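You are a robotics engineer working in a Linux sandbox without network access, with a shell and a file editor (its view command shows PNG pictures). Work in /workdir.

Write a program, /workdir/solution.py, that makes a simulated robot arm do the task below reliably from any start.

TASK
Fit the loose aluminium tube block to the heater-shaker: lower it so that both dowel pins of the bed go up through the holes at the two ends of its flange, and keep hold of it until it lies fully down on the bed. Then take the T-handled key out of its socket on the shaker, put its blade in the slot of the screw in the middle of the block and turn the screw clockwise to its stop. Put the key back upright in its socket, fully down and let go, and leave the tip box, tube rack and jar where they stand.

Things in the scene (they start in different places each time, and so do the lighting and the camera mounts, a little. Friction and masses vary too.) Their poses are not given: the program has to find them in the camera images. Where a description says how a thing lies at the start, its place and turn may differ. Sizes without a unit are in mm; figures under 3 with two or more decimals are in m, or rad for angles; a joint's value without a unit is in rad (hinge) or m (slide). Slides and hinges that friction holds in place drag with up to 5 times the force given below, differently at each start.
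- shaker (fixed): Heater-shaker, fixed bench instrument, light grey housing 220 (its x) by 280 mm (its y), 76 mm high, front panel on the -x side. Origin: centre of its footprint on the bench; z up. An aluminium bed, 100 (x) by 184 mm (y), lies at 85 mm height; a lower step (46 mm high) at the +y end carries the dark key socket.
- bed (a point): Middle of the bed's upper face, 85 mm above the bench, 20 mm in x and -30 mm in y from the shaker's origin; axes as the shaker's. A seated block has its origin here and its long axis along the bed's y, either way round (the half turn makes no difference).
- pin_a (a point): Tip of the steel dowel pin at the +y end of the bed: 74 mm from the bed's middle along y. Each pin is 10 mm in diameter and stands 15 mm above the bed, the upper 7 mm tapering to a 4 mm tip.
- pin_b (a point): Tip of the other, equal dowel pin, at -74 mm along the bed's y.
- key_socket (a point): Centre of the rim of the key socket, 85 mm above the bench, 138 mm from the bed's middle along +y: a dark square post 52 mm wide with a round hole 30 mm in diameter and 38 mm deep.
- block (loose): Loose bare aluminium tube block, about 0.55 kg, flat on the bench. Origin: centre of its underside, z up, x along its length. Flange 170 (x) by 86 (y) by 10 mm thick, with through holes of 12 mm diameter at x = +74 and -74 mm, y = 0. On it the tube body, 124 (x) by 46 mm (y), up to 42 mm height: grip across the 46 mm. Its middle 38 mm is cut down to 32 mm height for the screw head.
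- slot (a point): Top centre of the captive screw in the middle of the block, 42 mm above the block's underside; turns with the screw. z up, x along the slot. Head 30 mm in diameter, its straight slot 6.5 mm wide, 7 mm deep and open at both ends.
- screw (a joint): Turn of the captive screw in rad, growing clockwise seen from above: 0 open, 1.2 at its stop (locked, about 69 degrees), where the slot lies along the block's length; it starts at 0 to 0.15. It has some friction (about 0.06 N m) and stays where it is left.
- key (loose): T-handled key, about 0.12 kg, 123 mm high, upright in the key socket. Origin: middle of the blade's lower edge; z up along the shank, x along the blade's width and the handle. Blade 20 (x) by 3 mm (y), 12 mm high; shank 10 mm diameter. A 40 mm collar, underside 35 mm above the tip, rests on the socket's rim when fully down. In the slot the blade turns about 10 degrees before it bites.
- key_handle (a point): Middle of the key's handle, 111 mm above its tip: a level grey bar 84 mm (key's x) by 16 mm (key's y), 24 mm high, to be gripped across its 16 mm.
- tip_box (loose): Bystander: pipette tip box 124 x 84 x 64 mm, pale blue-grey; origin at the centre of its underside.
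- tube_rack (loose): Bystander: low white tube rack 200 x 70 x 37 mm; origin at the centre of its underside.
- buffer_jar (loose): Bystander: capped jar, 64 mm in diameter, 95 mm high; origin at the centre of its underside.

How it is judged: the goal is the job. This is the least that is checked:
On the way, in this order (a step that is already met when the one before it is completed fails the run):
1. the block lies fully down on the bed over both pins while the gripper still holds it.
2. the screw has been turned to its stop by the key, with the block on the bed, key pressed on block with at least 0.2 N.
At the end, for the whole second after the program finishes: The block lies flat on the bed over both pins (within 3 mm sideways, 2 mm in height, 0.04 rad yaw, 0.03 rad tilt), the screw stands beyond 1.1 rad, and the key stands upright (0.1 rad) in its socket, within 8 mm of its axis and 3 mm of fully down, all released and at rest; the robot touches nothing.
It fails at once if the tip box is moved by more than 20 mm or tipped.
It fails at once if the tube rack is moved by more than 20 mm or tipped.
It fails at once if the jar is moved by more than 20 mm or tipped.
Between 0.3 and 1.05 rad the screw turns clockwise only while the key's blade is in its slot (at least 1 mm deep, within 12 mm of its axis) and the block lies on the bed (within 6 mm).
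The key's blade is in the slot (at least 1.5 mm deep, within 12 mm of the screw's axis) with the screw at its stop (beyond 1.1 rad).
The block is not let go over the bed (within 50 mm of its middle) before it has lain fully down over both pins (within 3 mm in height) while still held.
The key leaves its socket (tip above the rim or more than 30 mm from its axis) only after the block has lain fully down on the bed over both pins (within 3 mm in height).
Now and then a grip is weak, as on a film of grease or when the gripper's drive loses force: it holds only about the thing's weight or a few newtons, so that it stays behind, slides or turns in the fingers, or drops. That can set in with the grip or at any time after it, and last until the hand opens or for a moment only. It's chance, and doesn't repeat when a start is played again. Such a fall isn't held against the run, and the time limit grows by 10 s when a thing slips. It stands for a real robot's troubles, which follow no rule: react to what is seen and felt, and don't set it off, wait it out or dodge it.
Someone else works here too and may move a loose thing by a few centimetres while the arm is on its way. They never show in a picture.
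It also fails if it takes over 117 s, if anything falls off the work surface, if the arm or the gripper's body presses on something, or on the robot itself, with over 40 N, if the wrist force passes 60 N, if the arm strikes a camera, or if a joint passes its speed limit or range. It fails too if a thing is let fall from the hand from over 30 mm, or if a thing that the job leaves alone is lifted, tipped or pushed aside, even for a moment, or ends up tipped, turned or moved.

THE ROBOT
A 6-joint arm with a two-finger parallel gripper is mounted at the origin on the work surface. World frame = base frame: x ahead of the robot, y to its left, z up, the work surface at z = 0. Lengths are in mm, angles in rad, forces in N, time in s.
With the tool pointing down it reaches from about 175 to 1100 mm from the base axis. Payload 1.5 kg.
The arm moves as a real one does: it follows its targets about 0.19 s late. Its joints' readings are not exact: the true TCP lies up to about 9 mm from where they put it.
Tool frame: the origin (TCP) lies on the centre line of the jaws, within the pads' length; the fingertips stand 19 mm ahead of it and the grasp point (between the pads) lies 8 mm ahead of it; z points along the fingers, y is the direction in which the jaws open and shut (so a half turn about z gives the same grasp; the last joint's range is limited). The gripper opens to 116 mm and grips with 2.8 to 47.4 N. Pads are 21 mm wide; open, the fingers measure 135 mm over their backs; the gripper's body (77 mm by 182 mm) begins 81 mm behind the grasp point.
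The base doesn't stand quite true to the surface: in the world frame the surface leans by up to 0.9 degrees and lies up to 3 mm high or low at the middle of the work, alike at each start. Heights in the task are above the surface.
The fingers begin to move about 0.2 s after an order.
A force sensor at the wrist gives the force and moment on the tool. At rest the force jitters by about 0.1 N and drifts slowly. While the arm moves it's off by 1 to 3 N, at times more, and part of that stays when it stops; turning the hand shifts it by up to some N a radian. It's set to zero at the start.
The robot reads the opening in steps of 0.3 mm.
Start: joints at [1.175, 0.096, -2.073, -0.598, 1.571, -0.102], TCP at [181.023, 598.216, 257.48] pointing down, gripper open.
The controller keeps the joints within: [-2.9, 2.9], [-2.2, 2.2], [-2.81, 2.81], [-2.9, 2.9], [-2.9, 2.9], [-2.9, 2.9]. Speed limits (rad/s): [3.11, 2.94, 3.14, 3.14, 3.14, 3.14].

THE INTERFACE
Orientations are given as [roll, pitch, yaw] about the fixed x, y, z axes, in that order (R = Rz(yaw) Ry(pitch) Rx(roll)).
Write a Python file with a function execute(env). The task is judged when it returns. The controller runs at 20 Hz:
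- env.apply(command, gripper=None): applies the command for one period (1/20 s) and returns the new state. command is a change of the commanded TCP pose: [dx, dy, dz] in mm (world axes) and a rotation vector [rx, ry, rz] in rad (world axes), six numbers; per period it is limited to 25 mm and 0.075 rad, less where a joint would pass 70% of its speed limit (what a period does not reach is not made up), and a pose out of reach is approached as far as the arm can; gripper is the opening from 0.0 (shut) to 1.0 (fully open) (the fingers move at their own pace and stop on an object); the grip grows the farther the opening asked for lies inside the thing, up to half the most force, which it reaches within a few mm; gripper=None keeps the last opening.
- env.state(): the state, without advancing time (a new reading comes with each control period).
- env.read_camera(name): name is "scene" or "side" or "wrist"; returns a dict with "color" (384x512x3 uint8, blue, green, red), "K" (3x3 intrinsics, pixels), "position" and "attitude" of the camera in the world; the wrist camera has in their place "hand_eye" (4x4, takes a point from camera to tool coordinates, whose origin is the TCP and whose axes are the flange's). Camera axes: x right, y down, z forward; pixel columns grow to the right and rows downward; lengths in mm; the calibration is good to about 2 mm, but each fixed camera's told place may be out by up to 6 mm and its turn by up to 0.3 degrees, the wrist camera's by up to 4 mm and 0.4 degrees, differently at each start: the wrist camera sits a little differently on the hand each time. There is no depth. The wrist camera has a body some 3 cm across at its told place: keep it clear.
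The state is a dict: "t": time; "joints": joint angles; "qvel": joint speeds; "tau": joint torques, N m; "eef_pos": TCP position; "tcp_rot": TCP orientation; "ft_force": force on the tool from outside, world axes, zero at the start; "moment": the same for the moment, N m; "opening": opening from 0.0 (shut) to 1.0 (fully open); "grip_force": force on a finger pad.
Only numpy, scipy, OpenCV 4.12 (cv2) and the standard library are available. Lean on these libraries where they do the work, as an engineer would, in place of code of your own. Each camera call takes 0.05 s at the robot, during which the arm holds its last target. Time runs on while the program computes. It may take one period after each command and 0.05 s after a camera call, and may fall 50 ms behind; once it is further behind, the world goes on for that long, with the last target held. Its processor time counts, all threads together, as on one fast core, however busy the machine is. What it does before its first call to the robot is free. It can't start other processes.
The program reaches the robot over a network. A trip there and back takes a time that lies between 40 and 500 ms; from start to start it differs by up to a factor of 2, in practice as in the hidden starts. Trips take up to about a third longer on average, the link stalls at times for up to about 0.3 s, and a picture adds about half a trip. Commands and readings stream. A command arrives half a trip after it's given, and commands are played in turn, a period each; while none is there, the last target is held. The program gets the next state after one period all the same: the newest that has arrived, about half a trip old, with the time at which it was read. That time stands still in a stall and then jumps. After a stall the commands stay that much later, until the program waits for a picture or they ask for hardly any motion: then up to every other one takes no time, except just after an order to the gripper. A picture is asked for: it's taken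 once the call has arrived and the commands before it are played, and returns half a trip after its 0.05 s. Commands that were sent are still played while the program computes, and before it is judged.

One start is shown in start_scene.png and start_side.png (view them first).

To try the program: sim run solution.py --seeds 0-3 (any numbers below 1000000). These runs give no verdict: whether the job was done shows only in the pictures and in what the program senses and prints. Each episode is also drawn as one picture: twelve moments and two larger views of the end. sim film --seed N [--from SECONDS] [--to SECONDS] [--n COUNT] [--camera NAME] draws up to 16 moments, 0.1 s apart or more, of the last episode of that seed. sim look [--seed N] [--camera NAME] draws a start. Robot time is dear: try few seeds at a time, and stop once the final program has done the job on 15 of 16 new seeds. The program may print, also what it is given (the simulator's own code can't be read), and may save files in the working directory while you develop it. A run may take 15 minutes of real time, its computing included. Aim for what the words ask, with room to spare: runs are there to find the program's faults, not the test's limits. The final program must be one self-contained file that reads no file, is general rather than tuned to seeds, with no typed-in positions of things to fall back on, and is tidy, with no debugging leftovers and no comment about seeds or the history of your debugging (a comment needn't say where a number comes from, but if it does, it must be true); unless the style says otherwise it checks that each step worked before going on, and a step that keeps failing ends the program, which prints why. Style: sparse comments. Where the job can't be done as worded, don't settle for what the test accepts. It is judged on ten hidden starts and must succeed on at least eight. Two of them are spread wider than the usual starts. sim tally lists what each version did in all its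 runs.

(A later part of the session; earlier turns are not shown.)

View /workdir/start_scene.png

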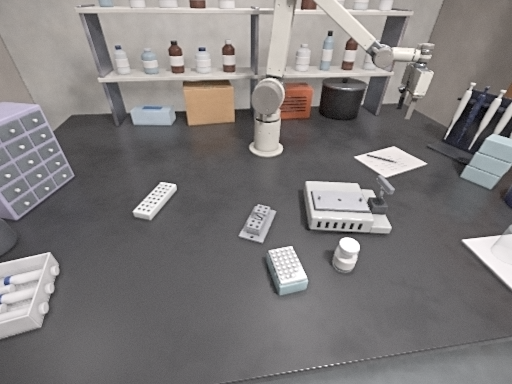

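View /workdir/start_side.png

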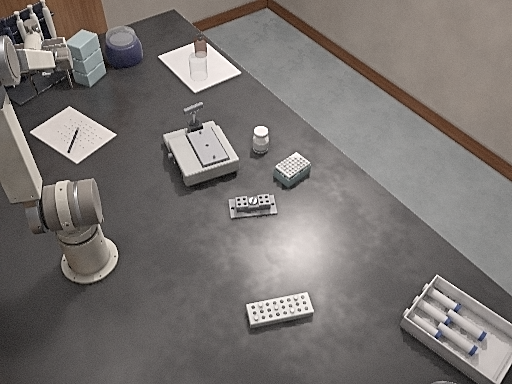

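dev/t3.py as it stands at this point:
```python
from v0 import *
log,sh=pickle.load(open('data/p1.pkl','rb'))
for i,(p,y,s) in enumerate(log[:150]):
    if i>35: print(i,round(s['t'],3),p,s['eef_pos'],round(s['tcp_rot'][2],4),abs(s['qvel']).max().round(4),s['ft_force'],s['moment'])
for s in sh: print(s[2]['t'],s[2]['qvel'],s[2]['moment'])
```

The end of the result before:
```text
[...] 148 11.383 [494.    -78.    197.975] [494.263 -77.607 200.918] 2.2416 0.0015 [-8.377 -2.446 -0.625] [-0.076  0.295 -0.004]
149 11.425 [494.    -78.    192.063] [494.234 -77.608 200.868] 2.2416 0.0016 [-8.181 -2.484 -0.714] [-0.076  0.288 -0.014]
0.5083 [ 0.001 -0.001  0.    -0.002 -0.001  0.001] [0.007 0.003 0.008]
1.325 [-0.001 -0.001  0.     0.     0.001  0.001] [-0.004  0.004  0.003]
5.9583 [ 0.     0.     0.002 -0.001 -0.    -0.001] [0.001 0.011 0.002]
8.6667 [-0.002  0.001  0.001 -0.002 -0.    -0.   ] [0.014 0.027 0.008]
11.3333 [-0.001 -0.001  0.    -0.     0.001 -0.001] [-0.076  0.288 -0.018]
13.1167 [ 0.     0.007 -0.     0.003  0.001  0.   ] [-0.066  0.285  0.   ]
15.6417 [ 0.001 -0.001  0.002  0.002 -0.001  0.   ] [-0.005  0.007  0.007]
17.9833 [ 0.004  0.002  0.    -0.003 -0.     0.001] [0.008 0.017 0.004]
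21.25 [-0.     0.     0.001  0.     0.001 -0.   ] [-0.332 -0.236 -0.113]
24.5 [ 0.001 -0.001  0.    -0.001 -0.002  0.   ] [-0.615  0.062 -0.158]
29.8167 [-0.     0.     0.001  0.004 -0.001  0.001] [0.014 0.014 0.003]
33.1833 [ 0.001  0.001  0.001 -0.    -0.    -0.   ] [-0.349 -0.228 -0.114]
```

```bash
cd /workdir; cat > dev/a_vision.py <<'E'
"""Seat the tube block on the heater-shaker, lock its screw with the key, put the key back.

Poses are 4x4 matrices in mm. The "hand" frame is the tool frame turned half a turn
about x, so that its z points up like that of the things it handles.
"""
from collections import namedtuple

import cv2
import numpy as np
from numpy.linalg import inv, norm
from scipy import fft
from scipy.ndimage import uniform_filter1d
from scipy.optimize import least_squares
from scipy.spatial.transform import Rotation

PERIOD = 0.05
FULL_OPENING = 116.0
FINGERTIP = 19.0
TOOL_TO_HAND = np.diag([1.0, -1.0, -1.0, 1.0])

BED_HEIGHT = 85.0
PIN_HEIGHT = 15.0
SOCKET_Y = 138.0
BLOCK_WIDTH = 46.0
BLOCK_TOP = 42.0
SLOT_DEPTH = 7.0
HANDLE_WIDTH = 16.0
HANDLE_MIDDLE = 111.0
COLLAR_HEIGHT = 35.0
BLADE_PLAY = 0.175


class Failure(Exception):
    """A step did not work."""


# ---------------------------------------------------------------- geometry

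def pose(x=0.0, y=0.0, z=0.0, tilt_x=0.0, tilt_y=0.0, yaw=0.0):
    matrix = np.eye(4)
    matrix[:3, :3] = cv2.Rodrigues(np.array([tilt_x, tilt_y, 0.0]))[0] @ cv2.Rodrigues(np.array([0.0, 0.0, yaw]))[0]
    matrix[:3, 3] = x, y, z
    return matrix


def coordinates(matrix):
    """The six arguments of pose() that give this matrix."""
    nx, ny, nz = matrix[:3, 2]
    tilt = np.array([-ny, nx]) / np.sinc(np.arccos(min(nz, 1.0)) / np.pi)
    level = pose(0, 0, 0, *tilt).T @ matrix
    return np.r_[matrix[:3, 3], tilt, np.arctan2(level[1, 0], level[0, 0])]


def wrap(angle, turn=2 * np.pi):
    return (angle + turn / 2) % turn - turn / 2


def transform(matrix, points):
    return points @ matrix[:3, :3].T + matrix[:3, 3]


def offset(reference, other):
    """Coordinates of a pose in another's frame, ignoring half turns."""
    relative = coordinates(inv(reference) @ other)
    relative[5] = wrap(relative[5], np.pi)
    return relative


# ---------------------------------------------------------------- edge models
# Each row is a point on a level edge and the level direction from its bright side to its dark side.

def line(start, end, z, normal, step=3.0):
    count = int(norm(np.subtract(end, start)) / step) + 1
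    return np.c_[np.linspace(start, end, count), np.full(count, z), np.tile([*normal, 0.0], (count, 1))]


def rectangle(x0, x1, y0, y1, z, bright=1, step=3.0):
    return np.vstack([line((x0 + 3, y0), (x1 - 3, y0), z, (0, -bright), step),
                      line((x0 + 3, y1), (x1 - 3, y1), z, (0, bright), step),
                      line((x0, y0 + 3), (x0, y1 - 3), z, (-bright, 0), step),
                      line((x1, y0 + 3), (x1, y1 - 3), z, (bright, 0), step)])


def circle(x, y, z, radius, bright=1, count=12):
    angles = np.arange(count) * 2 * np.pi / count
    rays = np.c_[np.cos(angles), np.sin(angles), np.zeros(count)]
    return np.c_[rays * radius + (x, y, z), rays * bright]


BED = np.vstack([rectangle(-50, 50, -92, 92, 0), circle(0, 0, 0, 6.7, -1)])
SHAKER = np.vstack([BED, rectangle(-26, 26, SOCKET_Y - 26, SOCKET_Y + 26, 0, -1),
                    rectangle(-56, 56, -98, 98, -9, -1), rectangle(-130, 90, -110, 104, -9, step=6)])
BLOCK = np.vstack([circle(x, y, BLOCK_TOP, 5.7, -1) for x in (-51, -30, 30, 51) for y in (-11, 11)]
                  + [circle(0, 0, BLOCK_TOP, 15, count=24), rectangle(-85, 85, -43, 43, 10, step=4),
                     rectangle(-62, -19, -23, 23, BLOCK_TOP, step=4), rectangle(19, 62, -23, 23, BLOCK_TOP, step=4)])
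SLOT = np.vstack([line((-12, y), (12, y), 0, (0, -np.sign(y)), 1.0) for y in (-3.25, 3.25)])
HANDLE = rectangle(-42, 42, -8, 8, HANDLE_MIDDLE + 10, step=1.5)


# ---------------------------------------------------------------- vision

Fit = namedtuple("Fit", "pose support")


class View:
    """A wrist picture with the hand's pose at the time; the gripper is masked out."""

    def __init__(self, picture, hand, opening, mount):
        self.intrinsics, self.hand, self.mount = picture["K"], hand, mount
        grey = cv2.cvtColor(picture["color"], cv2.COLOR_BGR2GRAY).astype(np.float32)
        self.mask = np.zeros(grey.shape, np.uint8)
        self.mask[3:310, 3:-3] = 1
        for side in (-1, 1):
            finger = np.array([(x, side * (opening / 2 + y), z) for x in (-13, 13)
                               for y, z in ((-3, -FINGERTIP - 2), (10, -FINGERTIP - 2), (-3, 65), (20, 65))])
            outline = cv2.convexHull(self.project(transform(hand, finger)).astype(np.int32))
            cv2.fillConvexPoly(self.mask, outline, 0)
        self.grey = cv2.GaussianBlur(grey, (0, 0), 0.6) * (180 / np.percentile(grey[:310], 98))

    def project(self, points, mount=None):
        seen = transform(inv(self.hand @ (self.mount if mount is None else mount)), points)
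        return seen[:, :2] / np.maximum(seen[:, 2:], 1.0) * np.diag(self.intrinsics)[:2] + self.intrinsics[:2, 2]

    def edge_field(self, plane, axis):
        """Bright-to-dark directions on a square grid in a plane, as complex numbers of size up to 1."""
        camera = inv(self.hand @ self.mount) @ plane
        cell = axis[1] - axis[0]
        homography = self.intrinsics @ camera[:3, [0, 1, 3]] @ [[cell, 0, axis[0]], [0, cell, axis[0]], [0, 0, 1]]
        size = len(axis), len(axis)
        flat = cv2.warpPerspective(self.grey, homography, size, flags=cv2.INTER_LINEAR | cv2.WARP_INVERSE_MAP)
        valid = cv2.warpPerspective(self.mask, homography, size, flags=cv2.INTER_NEAREST | cv2.WARP_INVERSE_MAP)
        flat = cv2.GaussianBlur(flat, (0, 0), 0.7)
        field = -(cv2.Sobel(flat, -1, 1, 0) + 1j * cv2.Sobel(flat, -1, 0, 1)) / 8
        return field / (abs(field) + 4) * cv2.erode(valid, None, iterations=2)

    def match(self, model, placement, reach, signed):
        """Find the strongest edge within reach pixels across each visible model point."""
        points = transform(placement, model[:, :3])
        outward = model[:, 3:] @ placement[:3, :3].T
        pixels = self.project(points)
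        along = self.project(points + np.cross(placement[:3, 2], outward)) - pixels
        across = along[:, ::-1] * (1, -1) / (norm(along, axis=1, keepdims=True) + 1e-9)
        across *= np.sign(np.sum((self.project(points + outward) - pixels) * across, axis=1))[:, None]
        steps = np.arange(-reach - 0.75, reach + 0.76, 0.25)
        grid = (pixels[:, None] + across[:, None] * steps[:, None]).astype(np.float32)
        profile = cv2.remap(self.grey, grid, None, cv2.INTER_CUBIC)
        visible = cv2.remap(self.mask, grid, None, cv2.INTER_NEAREST).all(axis=1)
        fall = profile[:, :-4] - profile[:, 4:]
        fall = fall if signed else abs(fall)
        peak = fall[:, 1:-1].argmax(axis=1) + 1
        before, best, after = (fall[np.arange(len(model)), peak + i] for i in (-1, 0, 1))
        shift = steps[peak + 2] + np.clip((before - after) / np.minimum(before - 2 * best + after, -1e-6), -1, 1) / 8
        found = visible & (best > 5) & (best >= np.maximum(before, after))
        return model[found, :3], (pixels + across * shift[:, None])[found], across[found], visible.sum()


def search(views, model, centre, radius, cell, yaws, signed=True):
    """Best poses of a model in the plane of a centre pose, by correlating edge directions."""
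    size = fft.next_fast_len(int(2 * (radius + norm(model[:, :2], axis=1).max()) / cell))
    axis = (np.arange(size) - size // 2) * cell
    inside = np.hypot(*np.meshgrid(axis, axis)) <= radius

    def folded(field):
        return field if signed else field ** 2 / (abs(field) + 1e-6)

    layers = []
    for z in np.unique(model[:, 2]):
        field = sum(folded(view.edge_field(centre @ pose(z=z), axis)) for view in views)
        layer = model[model[:, 2] == z]
        layers.append((fft.fft2(field.astype(np.complex64)), layer[:, :2] @ (1, 1j), layer[:, 3:5] @ (1, 1j)))
    peaks = []
    for yaw in yaws:
        turn, spectrum = np.exp(1j * yaw), 0
        for field, points, normals in layers:
            template = np.zeros((size, size), np.complex64)
            cells = np.round(points * turn / cell)
            np.add.at(template, (cells.imag.astype(int), cells.real.astype(int)), folded(normals * turn))
            spectrum = spectrum + field * fft.fft2(template).conj()
        score = fft.ifft2(spectrum).real * inside
        row, column = np.unravel_index(score.argmax(), score.shape)
        peaks.append((score[row, column], axis[column], axis[row], yaw))
    return [centre @ pose(x, y, yaw=yaw) for _, x, y, yaw in sorted(peaks, reverse=True)]


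def refine(views, model, guess, freedom, mount_freedom=np.zeros(6), reaches=(4, 2.5, 1.5), signed=True):
    """Fit a model's edges to the pictures. The freedoms are standard deviations of the pose's
    and the camera mount's six coordinates; the views' mounts are updated if theirs is not zero."""
    deviation = np.r_[freedom, mount_freedom]
    free = np.flatnonzero(deviation)
    mount = views[0].mount

    def unpack(values):
        change = np.zeros(12)
        change[free] = values * deviation[free]
        return guess @ pose(*change[:6]), mount @ pose(*change[6:])

    def misfit(values):
        placement, camera = unpack(values)
        return np.concatenate([np.sum((view.project(transform(placement, points), camera) - pixels) * across, axis=1)
                               for view, (points, pixels, across, _) in zip(views, matches)])

    values, placement = np.zeros(len(free)), guess
    for reach in reaches:
        matches = [view.match(model, placement, reach, signed) for view in views]
        values = least_squares(lambda v: np.r_[np.arcsinh(misfit(v) / 0.3) / 2, v], values, method="lm", ftol=1e-4).x
        placement, camera = unpack(values)
        for view in views:
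            view.mount = camera
    visible = max(sum(match[3] for match in matches), 0.6 * len(model))
    return Fit(placement, np.sum(abs(misfit(values)) < 0.8) / visible)


def best_fit(fits):
    return max(fits, key=lambda fit: fit.support)
E
cat > dev/t4.py <<'E'
from a_vision import *
import pickle,time
np.set_printoptions(precision=3,suppress=True,linewidth=200)
log,sh=pickle.load(open('data/p1.pkl','rb'))
def V(i):
    _,c,st,_,_=sh[i];W=np.eye(4);W[:3,:3]=Rotation.from_euler('xyz',st['tcp_rot']).as_matrix();W[:3,3]=st['eef_pos']
    return View(c,W@TOOL_TO_HAND,st['opening']*116,TOOL_TO_HAND@c['hand_eye'])
def draw(v,*mp):
    im=cv2.resize(np.clip(v.grey*(0.6+0.4*v.mask),0,255).astype(np.uint8),None,fx=2,fy=2);im=cv2.cvtColor(im,cv2.COLOR_GRAY2BGR)
    for m,p in mp:
        for u in v.project(transform(p,m[:,:3])): cv2.circle(im,tuple((u*2+.5).round().astype(int)),1,(0,0,255),-1)
    return im
v=V(2);t=time.process_time()
c=search([v],SHAKER,pose(500,50,85),350,4,np.arange(0,2*np.pi,.07));print(time.process_time()-t)
for p in c[:4]:
    f=refine([v],SHAKER,p,[10,10,5,.01,.01,.1]);print(coordinates(p),coordinates(f.pose),f.support,time.process_time()-t)
bed=refine([v],SHAKER,c[0],[10,10,5,.01,.01,.1]).pose
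t=time.process_time()
c=search([v],BLOCK,pose(500,50,0),400,3,np.arange(0,np.pi,.08));print(time.process_time()-t)
for p in c[:8]:
    f=refine([v],BLOCK,p,[10,10,5,.01,.01,.1]);print(coordinates(p),coordinates(f.pose),f.support,time.process_time()-t)
blk=refine([v],BLOCK,c[0],[10,10,5,.01,.01,.1]).pose
o=[draw(v,(SHAKER,bed),(BLOCK,blk))]
for pair in ([7,8],[8,9],[7,9],[7,8,9]):
    vs=[V(i) for i in pair];t=time.process_time()
    f=refine(vs,BED,bed,[10,10,5,.01,.01,.1],[2.5,2.5,0,.004,.004,0],(8,4,2,1.5));print(coordinates(f.pose),f.support,coordinates(inv(V(7).mount)@vs[0].mount),time.process_time()-t)
bed=f.pose
c=search(vs,HANDLE,bed@pose(0,138,-35),10,1.5,np.arange(0,np.pi,.06),False);print(offset(bed,c[0]),time.process_time()-t)
o.append(draw(vs[1],(SHAKER,bed),(HANDLE,c[0])))
v=V(11);v.mount=vs[0].mount
f=refine([v],HANDLE,c[0],[5,5,2,0,0,.1],signed=False);print(offset(bed,f.pose),f.support)
o.append(draw(v,(SHAKER,bed),(HANDLE,f.pose)))
v=V(5);v.mount=vs[0].mount
c=search([v],BLOCK,blk,60,2,np.arange(-.5,.5,.07));f=refine([v],BLOCK,c[0],[10,10,5,.03,.03,.1]);print(coordinates(f.pose),f.support)
o.append(draw(v,(BLOCK,f.pose)))
cv2.imwrite('m1.png',np.vstack([np.hstack(o[:2]),np.hstack(o[2:])]))
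E
OMP_NUM_THREADS=1 python3 dev/t4.py
```

View /workdir/m1.png

```text
0.4775692770000002
[556.    114.     85.     -0.      0.     -0.333] [554.968 112.865  79.562  -0.005  -0.     -0.334] 0.7840531561461794 0.5429960550000001
[556.  114.   85.   -0.    0.    2.8] [554.9   113.122  81.19   -0.009   0.002   2.807] 0.671118530884808 0.597145193
[556.    114.     85.     -0.      0.     -0.403] [554.972 112.873  79.529  -0.005  -0.     -0.334] 0.782392026578073 0.6621365510000001
[556.    114.     85.     -0.      0.     -0.263] [554.97  112.872  79.552  -0.005  -0.     -0.334] 0.782392026578073 0.727595159
0.38348883199999984
[488.   -82.     0.    -0.     0.     2.32] [488.339 -81.062  -0.806   0.003   0.015   2.345] 0.9454545454545454 0.43778275099999986
[488.  -82.    0.   -0.    0.    2.4] [488.332 -81.068  -0.836   0.003   0.015   2.345] 0.9484848484848485 0.48620841299999995
[488.   -82.     0.    -0.     0.     2.24] [488.351 -81.011  -0.706   0.003   0.015   2.345] 0.9515151515151515 0.5253784079999999
[488.   -82.     0.    -0.     0.     2.48] [488.341 -81.016  -0.713   0.003   0.015   2.345] 0.9484848484848485 0.5875500329999999
[545.  -79.    0.   -0.    0.    0.8] [546.704 -80.236   1.494   0.003  -0.012   0.781] 0.4043887147335423 0.681713797
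[548.   -82.     0.    -0.     0.     0.72] [546.627 -80.359   1.173   0.003  -0.012   0.781] 0.4169278996865204 0.7747495899999999
[494.   -73.     0.    -0.     0.     2.56] [495.741 -71.98   -0.336   0.008  -0.001   2.552] 0.33636363636363636 0.846228714
[497.   -70.     0.    -0.     0.     2.64] [495.683 -71.716   0.159   0.007  -0.002   2.558] 0.3393939393939394 0.935263194
[557.229 116.8    82.014   0.01    0.009  -0.333] 1.0 [-0.115 -2.858 -0.     0.001 -0.001  0.   ] 0.10974835500000024
[557.398 116.535  82.016   0.002   0.009  -0.333] 1.0 [-0.677 -2.884 -0.     0.002  0.002  0.   ] 0.14561617900000012
[557.484 116.74   81.984   0.005   0.005  -0.333] 1.0 [-0.134 -3.791 -0.    -0.002  0.     0.   ] 0.129354411
[557.45  116.686  82.071   0.006   0.009  -0.333] 1.0 [ 0.345 -4.199  0.    -0.003 -0.001 -0.   ] 0.19298808099999976
[ -0.  138.  -35.   -0.   -0.    0.3] 0.22202283699999992
[  0.912 137.515 -37.91   -0.     -0.      0.319] 0.575
[491.135 -76.435  -4.219   0.002   0.012   2.346] 0.9181818181818182
```

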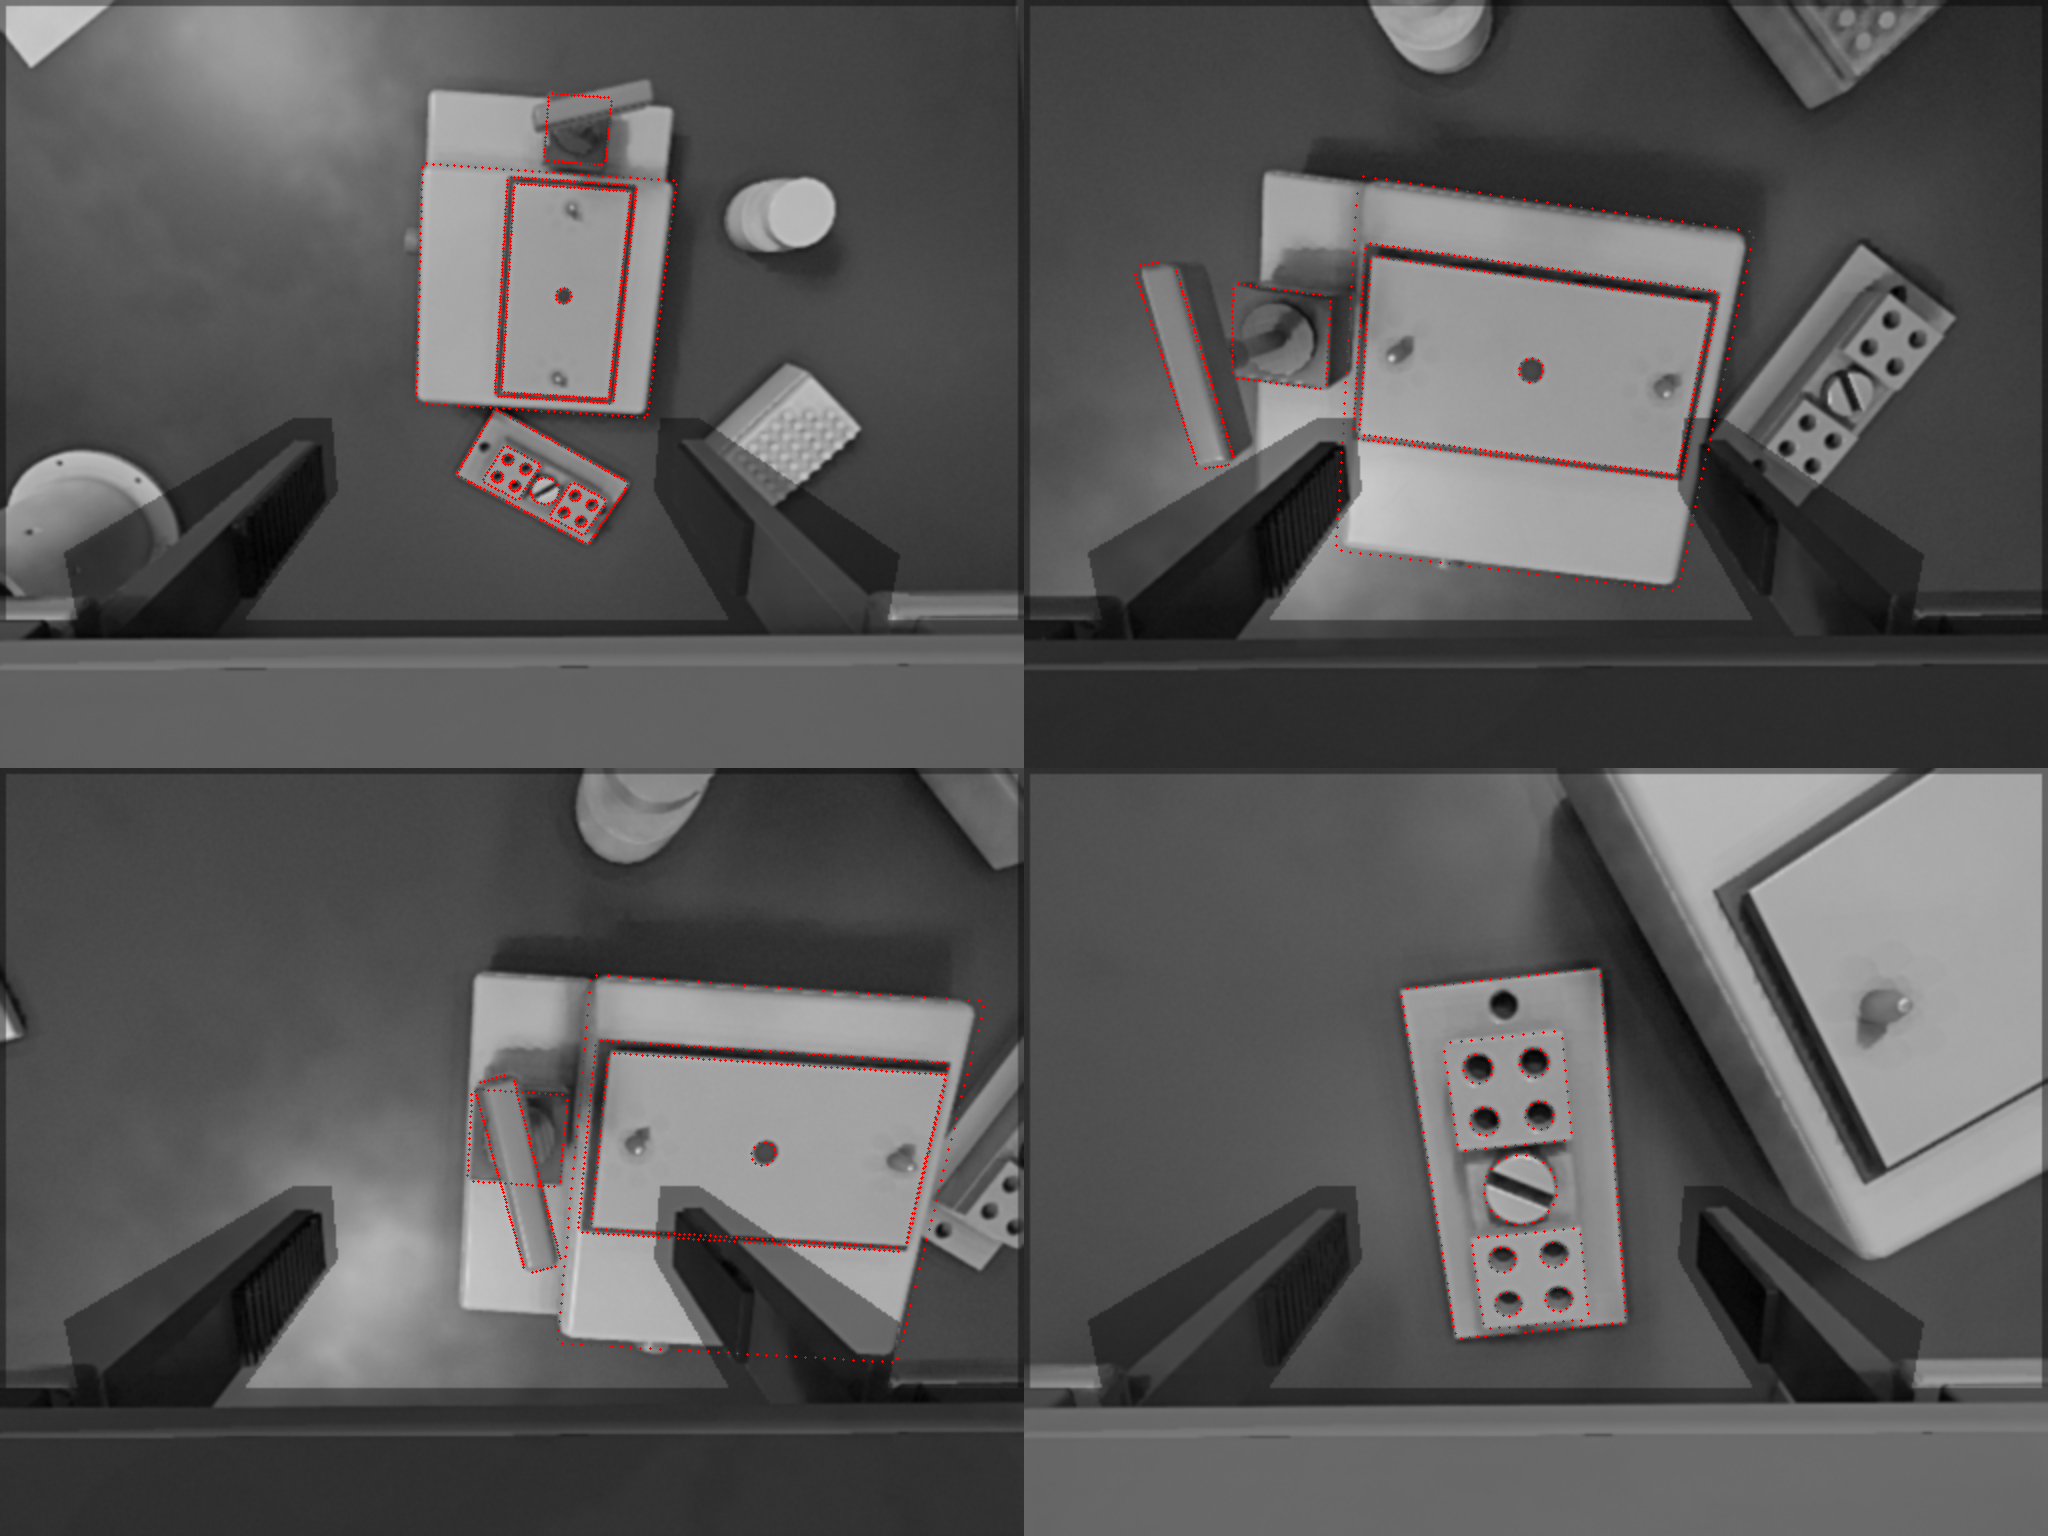

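```bash
cd /workdir; sed -i 's/rectangle(-130, 90, -110, 104, -9, step=6)/rectangle(-128, 87, -106, 102, -9, step=6)/; s/(-3, 65), (20, 65)/(-3, 80), (20, 80)/' dev/a_vision.py
cat > dev/b_robot.py <<'E'


# ---------------------------------------------------------------- motion

class Robot:
    """Moves the hand by streaming small steps, and keeps track of the pose it has asked for."""

    def __init__(self, env):
        self.env = env
        self.state = env.state()
        self.mount = None
        self.target = self.unwrapped(self.hand)

    @property
    def hand(self):
        tool = pose(*self.state["eef_pos"])
        tool[:3, :3] = Rotation.from_euler("xyz", self.state["tcp_rot"]).as_matrix()
        return tool @ TOOL_TO_HAND

    @property
    def opening(self):
        return self.state["opening"] * FULL_OPENING

    @property
    def wrench(self):
        return np.r_[self.state["ft_force"], self.state["moment"]]

    @staticmethod
    def unwrapped(hand):
        """Coordinates of a hand pose with the yaw that the last joint can reach."""
        values = coordinates(hand)
        bearing = np.arctan2(values[1], values[0])
        values[5] = bearing + wrap(values[5] - bearing)
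        return values

    def step(self, target, opening=None):
        turn = Rotation.from_matrix((pose(*target) @ inv(pose(*self.target)))[:3, :3]).as_rotvec()
        self.state = self.env.apply(np.r_[target[:3] - self.target[:3], turn],
                                    None if opening is None else opening / FULL_OPENING)
        self.target = np.array(target)

    def wait(self, seconds, opening=None):
        for i in range(round(seconds / PERIOD)):
            self.step(self.target, opening if i == 0 else None)

    def move(self, *hands, speed=350.0, spin=1.3, ramp=0.4):
        """Go through the poses, rounding the corners."""
        path = [self.target]
        for hand in hands:
            start, end = path[-1], self.unwrapped(hand)
            duration = max(norm((end - start)[:3]) / speed, norm((end - start)[3:]) / spin)
            path.extend(np.linspace(start, end, int(duration / PERIOD) + 2)[1:])
        window = round(ramp / PERIOD) | 1
        padded = np.pad(path, ((window // 2 - 1, window // 2), (0, 0)), mode="edge")
        for target in uniform_filter1d(padded, window, axis=0, mode="nearest")[1:]:
            self.step(target)

    def settle(self):
        """Wait for the arm to arrive; returns the wrench at rest."""
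        for _ in range(60):
            self.step(self.target)
            error = self.unwrapped(self.hand) - self.target
            if norm(error[:3]) < 1.0 and norm(error[3:]) < 0.01 and abs(self.state["qvel"]).max() < 0.008:
                break
        return self.wrench

    def look(self):
        self.wait(0.45)
        for _ in range(4):
            picture = self.env.read_camera("wrist")
            self.state = self.env.state()
            if abs(self.state["qvel"]).max() < 0.012:
                break
        if self.mount is None:
            self.mount = TOOL_TO_HAND @ picture["hand_eye"]
        return View(picture, self.hand, self.opening, self.mount)

    def resync(self):
        self.target = self.unwrapped(self.hand)
E
cat > dev/c_exp.py <<'E'

def facing(p, yaw):
    return min((p, p @ pose(yaw=np.pi)), key=lambda h: abs(Robot.unwrapped(h)[5] - yaw))

def say(r,*a):
    print(round(r.state['t'],1),*a)

def press(r, depth, speed, force):
    zero=r.settle()
    for i in range(int(depth/speed/PERIOD)):
        r.step(r.target-[0,0,speed*PERIOD,0,0,0])
        if (r.wrench-zero)[2]>force: break
    say(r,'contact',coordinates(r.hand),r.target,r.wrench-zero)
    r.wait(1.2)
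    say(r,'after',coordinates(r.hand),r.wrench-zero)

def execute(env):
    np.set_printoptions(precision=3,suppress=True,linewidth=200)
    r=Robot(env)
    r.move(pose(420,-30,470))
    v=r.look();r.resync()
    FLAT=[10,10,5,.01,.01,.1]
    f=refine([v],SHAKER,search([v],SHAKER,pose(500,50,85),350,4,np.arange(0,2*np.pi,.07))[0],FLAT);bed=f.pose
    g=refine([v],BLOCK,search([v],BLOCK,pose(500,-100,0),400,3,np.arange(0,np.pi,.08))[0],FLAT);block=g.pose
    say(r,coordinates(bed),f.support,coordinates(block),g.support)
    c=coordinates(bed);bed=pose(*c[:3],yaw=c[5])
    A=bed@pose(z=120);B=facing(bed@pose(z=120,yaw=np.pi/2),1)
    r.move(A);va=r.look();r.move(B);vb=r.look()
    f=refine([va,vb],BED,bed,FLAT,[2.5,2.5,0,.004,.004,0],(8,4,2,1.5));bed=f.pose;r.mount=va.mount
    key=search([va,vb],HANDLE,bed@pose(0,138,-35),10,1.5,np.arange(0,np.pi,.06),False)[0]
    say(r,coordinates(bed),f.support,offset(bed,key))
    o=offset(bed,block);block=facing(bed@pose(o[0],o[1],-85,yaw=o[5]),r.target[5])
    r.wait(.05,75)
    r.move(block@pose(z=190),block@pose(z=80));v=r.look()
    f=refine([v],BLOCK,search([v],BLOCK,block,60,2,np.arange(-.5,.5,.07))[0],FLAT);block=f.pose
    say(r,offset(bed,block),f.support)
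    r.move(block@pose(z=70),block@pose(z=35),speed=100);r.wait(.3);r.wait(1.6,30)
    say(r,r.state)
    r.move(block@pose(z=55),speed=100);v=r.look()
    f=refine([v],BLOCK,v.hand@pose(z=-35),[5,5,5,.03,.03,.03]);held=inv(v.hand)@f.pose
    say(r,coordinates(held),f.support,r.opening,r.wrench)
    seat=facing(bed@pose(yaw=np.pi/2),coordinates(B)[5])
    r.move(block@pose(z=155),seat@pose(z=35)@inv(held),seat@pose(z=22)@inv(held));v=r.look()
    f=refine([v],BLOCK,v.hand@held,[5,5,5,.03,.03,.03]);held=inv(v.hand)@f.pose
    say(r,coordinates(held),f.support,r.opening,r.wrench)
    r.move(seat@pose(z=18)@inv(held));press(r,24,5,3)
    v=r.look();f=refine([v],BLOCK,seat,[5,5,5,.03,.03,.03]);g=refine([v],BED,bed,[2,2,2,0,0,.01])
    say(r,offset(seat,f.pose),f.support,offset(bed,g.pose),g.support,coordinates(inv(v.hand)@f.pose))
    r.wait(1,75)
    key=facing(key,coordinates(bed)[5])
    r.move(seat@pose(z=135),key@pose(z=165));r.wait(.05,50);v=r.look()
    f=refine([v],HANDLE,key,[5,5,2,0,0,.1],signed=False);o=offset(bed,f.pose);say(r,o,f.support)
    key=facing(bed@pose(o[0],o[1],-35,yaw=o[5]),r.target[5])
    r.move(key@pose(z=150),key@pose(z=119),speed=100);r.wait(.3);r.wait(1.6,0);say(r,r.state)
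    v=r.look()
    r.move(key@pose(z=119+100),speed=150)
    r.move(facing(bed@pose(z=119+65,yaw=-.45),r.target[5])@pose(x=-45));v=r.look()
    f=refine([v],BLOCK,seat,[3,3,3,0,0,.02]);say(r,offset(seat,f.pose),f.support)
    s=refine([v],SLOT,search([v],SLOT,f.pose@pose(z=42),1,.7,np.arange(0,np.pi,.06))[0],[.5,.5,0,0,0,.1],reaches=(2,1.5));a=offset(seat,s.pose);say(r,a,s.support)
    slot=facing(seat@pose(z=42,yaw=a[5]),r.target[5])
    r.move(slot@pose(z=119+20),slot@pose(z=119+4),speed=100);v=r.look()
    press(r,16,5,2)
    zero=r.wrench
    r.move(pose(*(r.target-[0,0,0,0,0,a[5]+.1])),spin=.7);r.wait(1);say(r,r.wrench-zero)
    for i in range(5):
        r.move(pose(*(r.target-[0,0,0,0,0,.04])),spin=.7,ramp=.15);r.wait(1);say(r,r.wrench-zero,r.opening,r.state['grip_force'])
    r.look()
    r.move(pose(*(r.target+[0,0,0,0,0,.25])));r.wait(.3)
    h=pose(*r.target);r.move(h@pose(z=25),h@pose(-45,0,25),speed=100);v=r.look()
    s=refine([v],SLOT,search([v],SLOT,f.pose@pose(z=42),1,.7,np.arange(0,np.pi,.06))[0],[.5,.5,0,0,0,.1],reaches=(2,1.5));a=offset(seat,s.pose);say(r,a,s.support)
    r.move(key@pose(z=119+95),key@pose(z=119+45));r.look();r.move(key@pose(z=119+4),speed=60);press(r,10,5,2)
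    r.wait(1,50);r.move(key@pose(z=170));r.look()
E
cat > dev/z_rec.py <<'E'

_run = execute
def execute(env):
    import pickle, traceback
    np.set_printoptions(precision=3,suppress=True,linewidth=200)
    log=[];shots=[]
    class Rec:
        def state(s): return env.state()
        def apply(s,c,g=None):
            st=env.apply(c,g);log.append((np.array(c),g,st));return st
        def read_camera(s,n):
            c=env.read_camera(n);shots.append((n,c,env.state(),len(log)));return c
    try: _run(Rec())
    except Exception: print(traceback.format_exc())
    finally:
        name='data/r_%05d.pkl'%(int(abs(shots[0][1]['hand_eye'][:3,3].sum())*1e6)%100000)
        pickle.dump((log,shots),open(name,'wb'));print(name,len(shots),'pictures')
E
cat dev/a_vision.py dev/b_robot.py dev/c_exp.py dev/z_rec.py > dev/exp.py; sim run dev/exp.py --seeds 0
```

```text
seed 0: stopped at 26.47 s: the force at the wrist passed 60 N (26.47 s, 0.28 s of it while the program computed)
  peaks (forces smoothed over 0.04 s; joint_speed as a share of its limit): {'wrist_N': 60.31, 'joint_speed': 0.52}
  printed:
    3.3 [552.94  118.989  83.791   0.009  -0.001  -0.335] 0.8411371237458194 [486.891 -75.181  -1.876   0.01    0.007   2.345] 0.9515151515151515
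    9.1 [558.204 116.643  81.798   0.011   0.009  -0.332] 1.0 [  0.  138.  -35.    0.    0.    0.3]
    11.9 [  -0.559 -205.403  -85.25    -0.004    0.008   -0.466] 0.9245283018867925
    14.7 {'t': 14.7083, 'joints': array([-0.287,  0.383, -2.447, -1.24 ,  1.575, -2.629]), 'qvel': array([ 0.001,  0.001,  0.001, -0.   , -0.001, -0.   ]), 'tau': array([ 9.447, -7.169, 14.572, -3.87 , -0.394,  0.478]), 'eef_pos': array([490.809, -77.241,  30.23 ]), 'tcp_rot': array([-3.136, -0.018,  2.342]), 'ft_force': array([-9.318, -2.707,  1.152]), 'moment': array([ 0.059,  0.312, -0.011]), 'grip_force': 23.709583282470703, 'opening': 0.39515600758489916}
    16.5 [ -0.547  -1.288 -34.035  -0.002  -0.004   0.003] 0.8990384615384616 45.8380968798483 [-8.639 -2.725 -5.668 -0.091  0.289 -0.022]
    19.5 [ -1.021  -1.525 -34.075  -0.006   0.006   0.006] 0.75 45.8380968798483 [ 0.187  0.174 -5.869  0.009 -0.017  0.003]
    26.0 contact [558.101 116.802 115.629   0.019   0.011   1.232] [557.675 117.271 110.404   0.019   0.012   1.233] [-13.126  -1.115  18.61   -0.31    2.773  -0.062]
    data/r_81112.pkl 6 pictures
seed 0 drawn, picture: /workdir/pics/film_3_0.png
1 run
```

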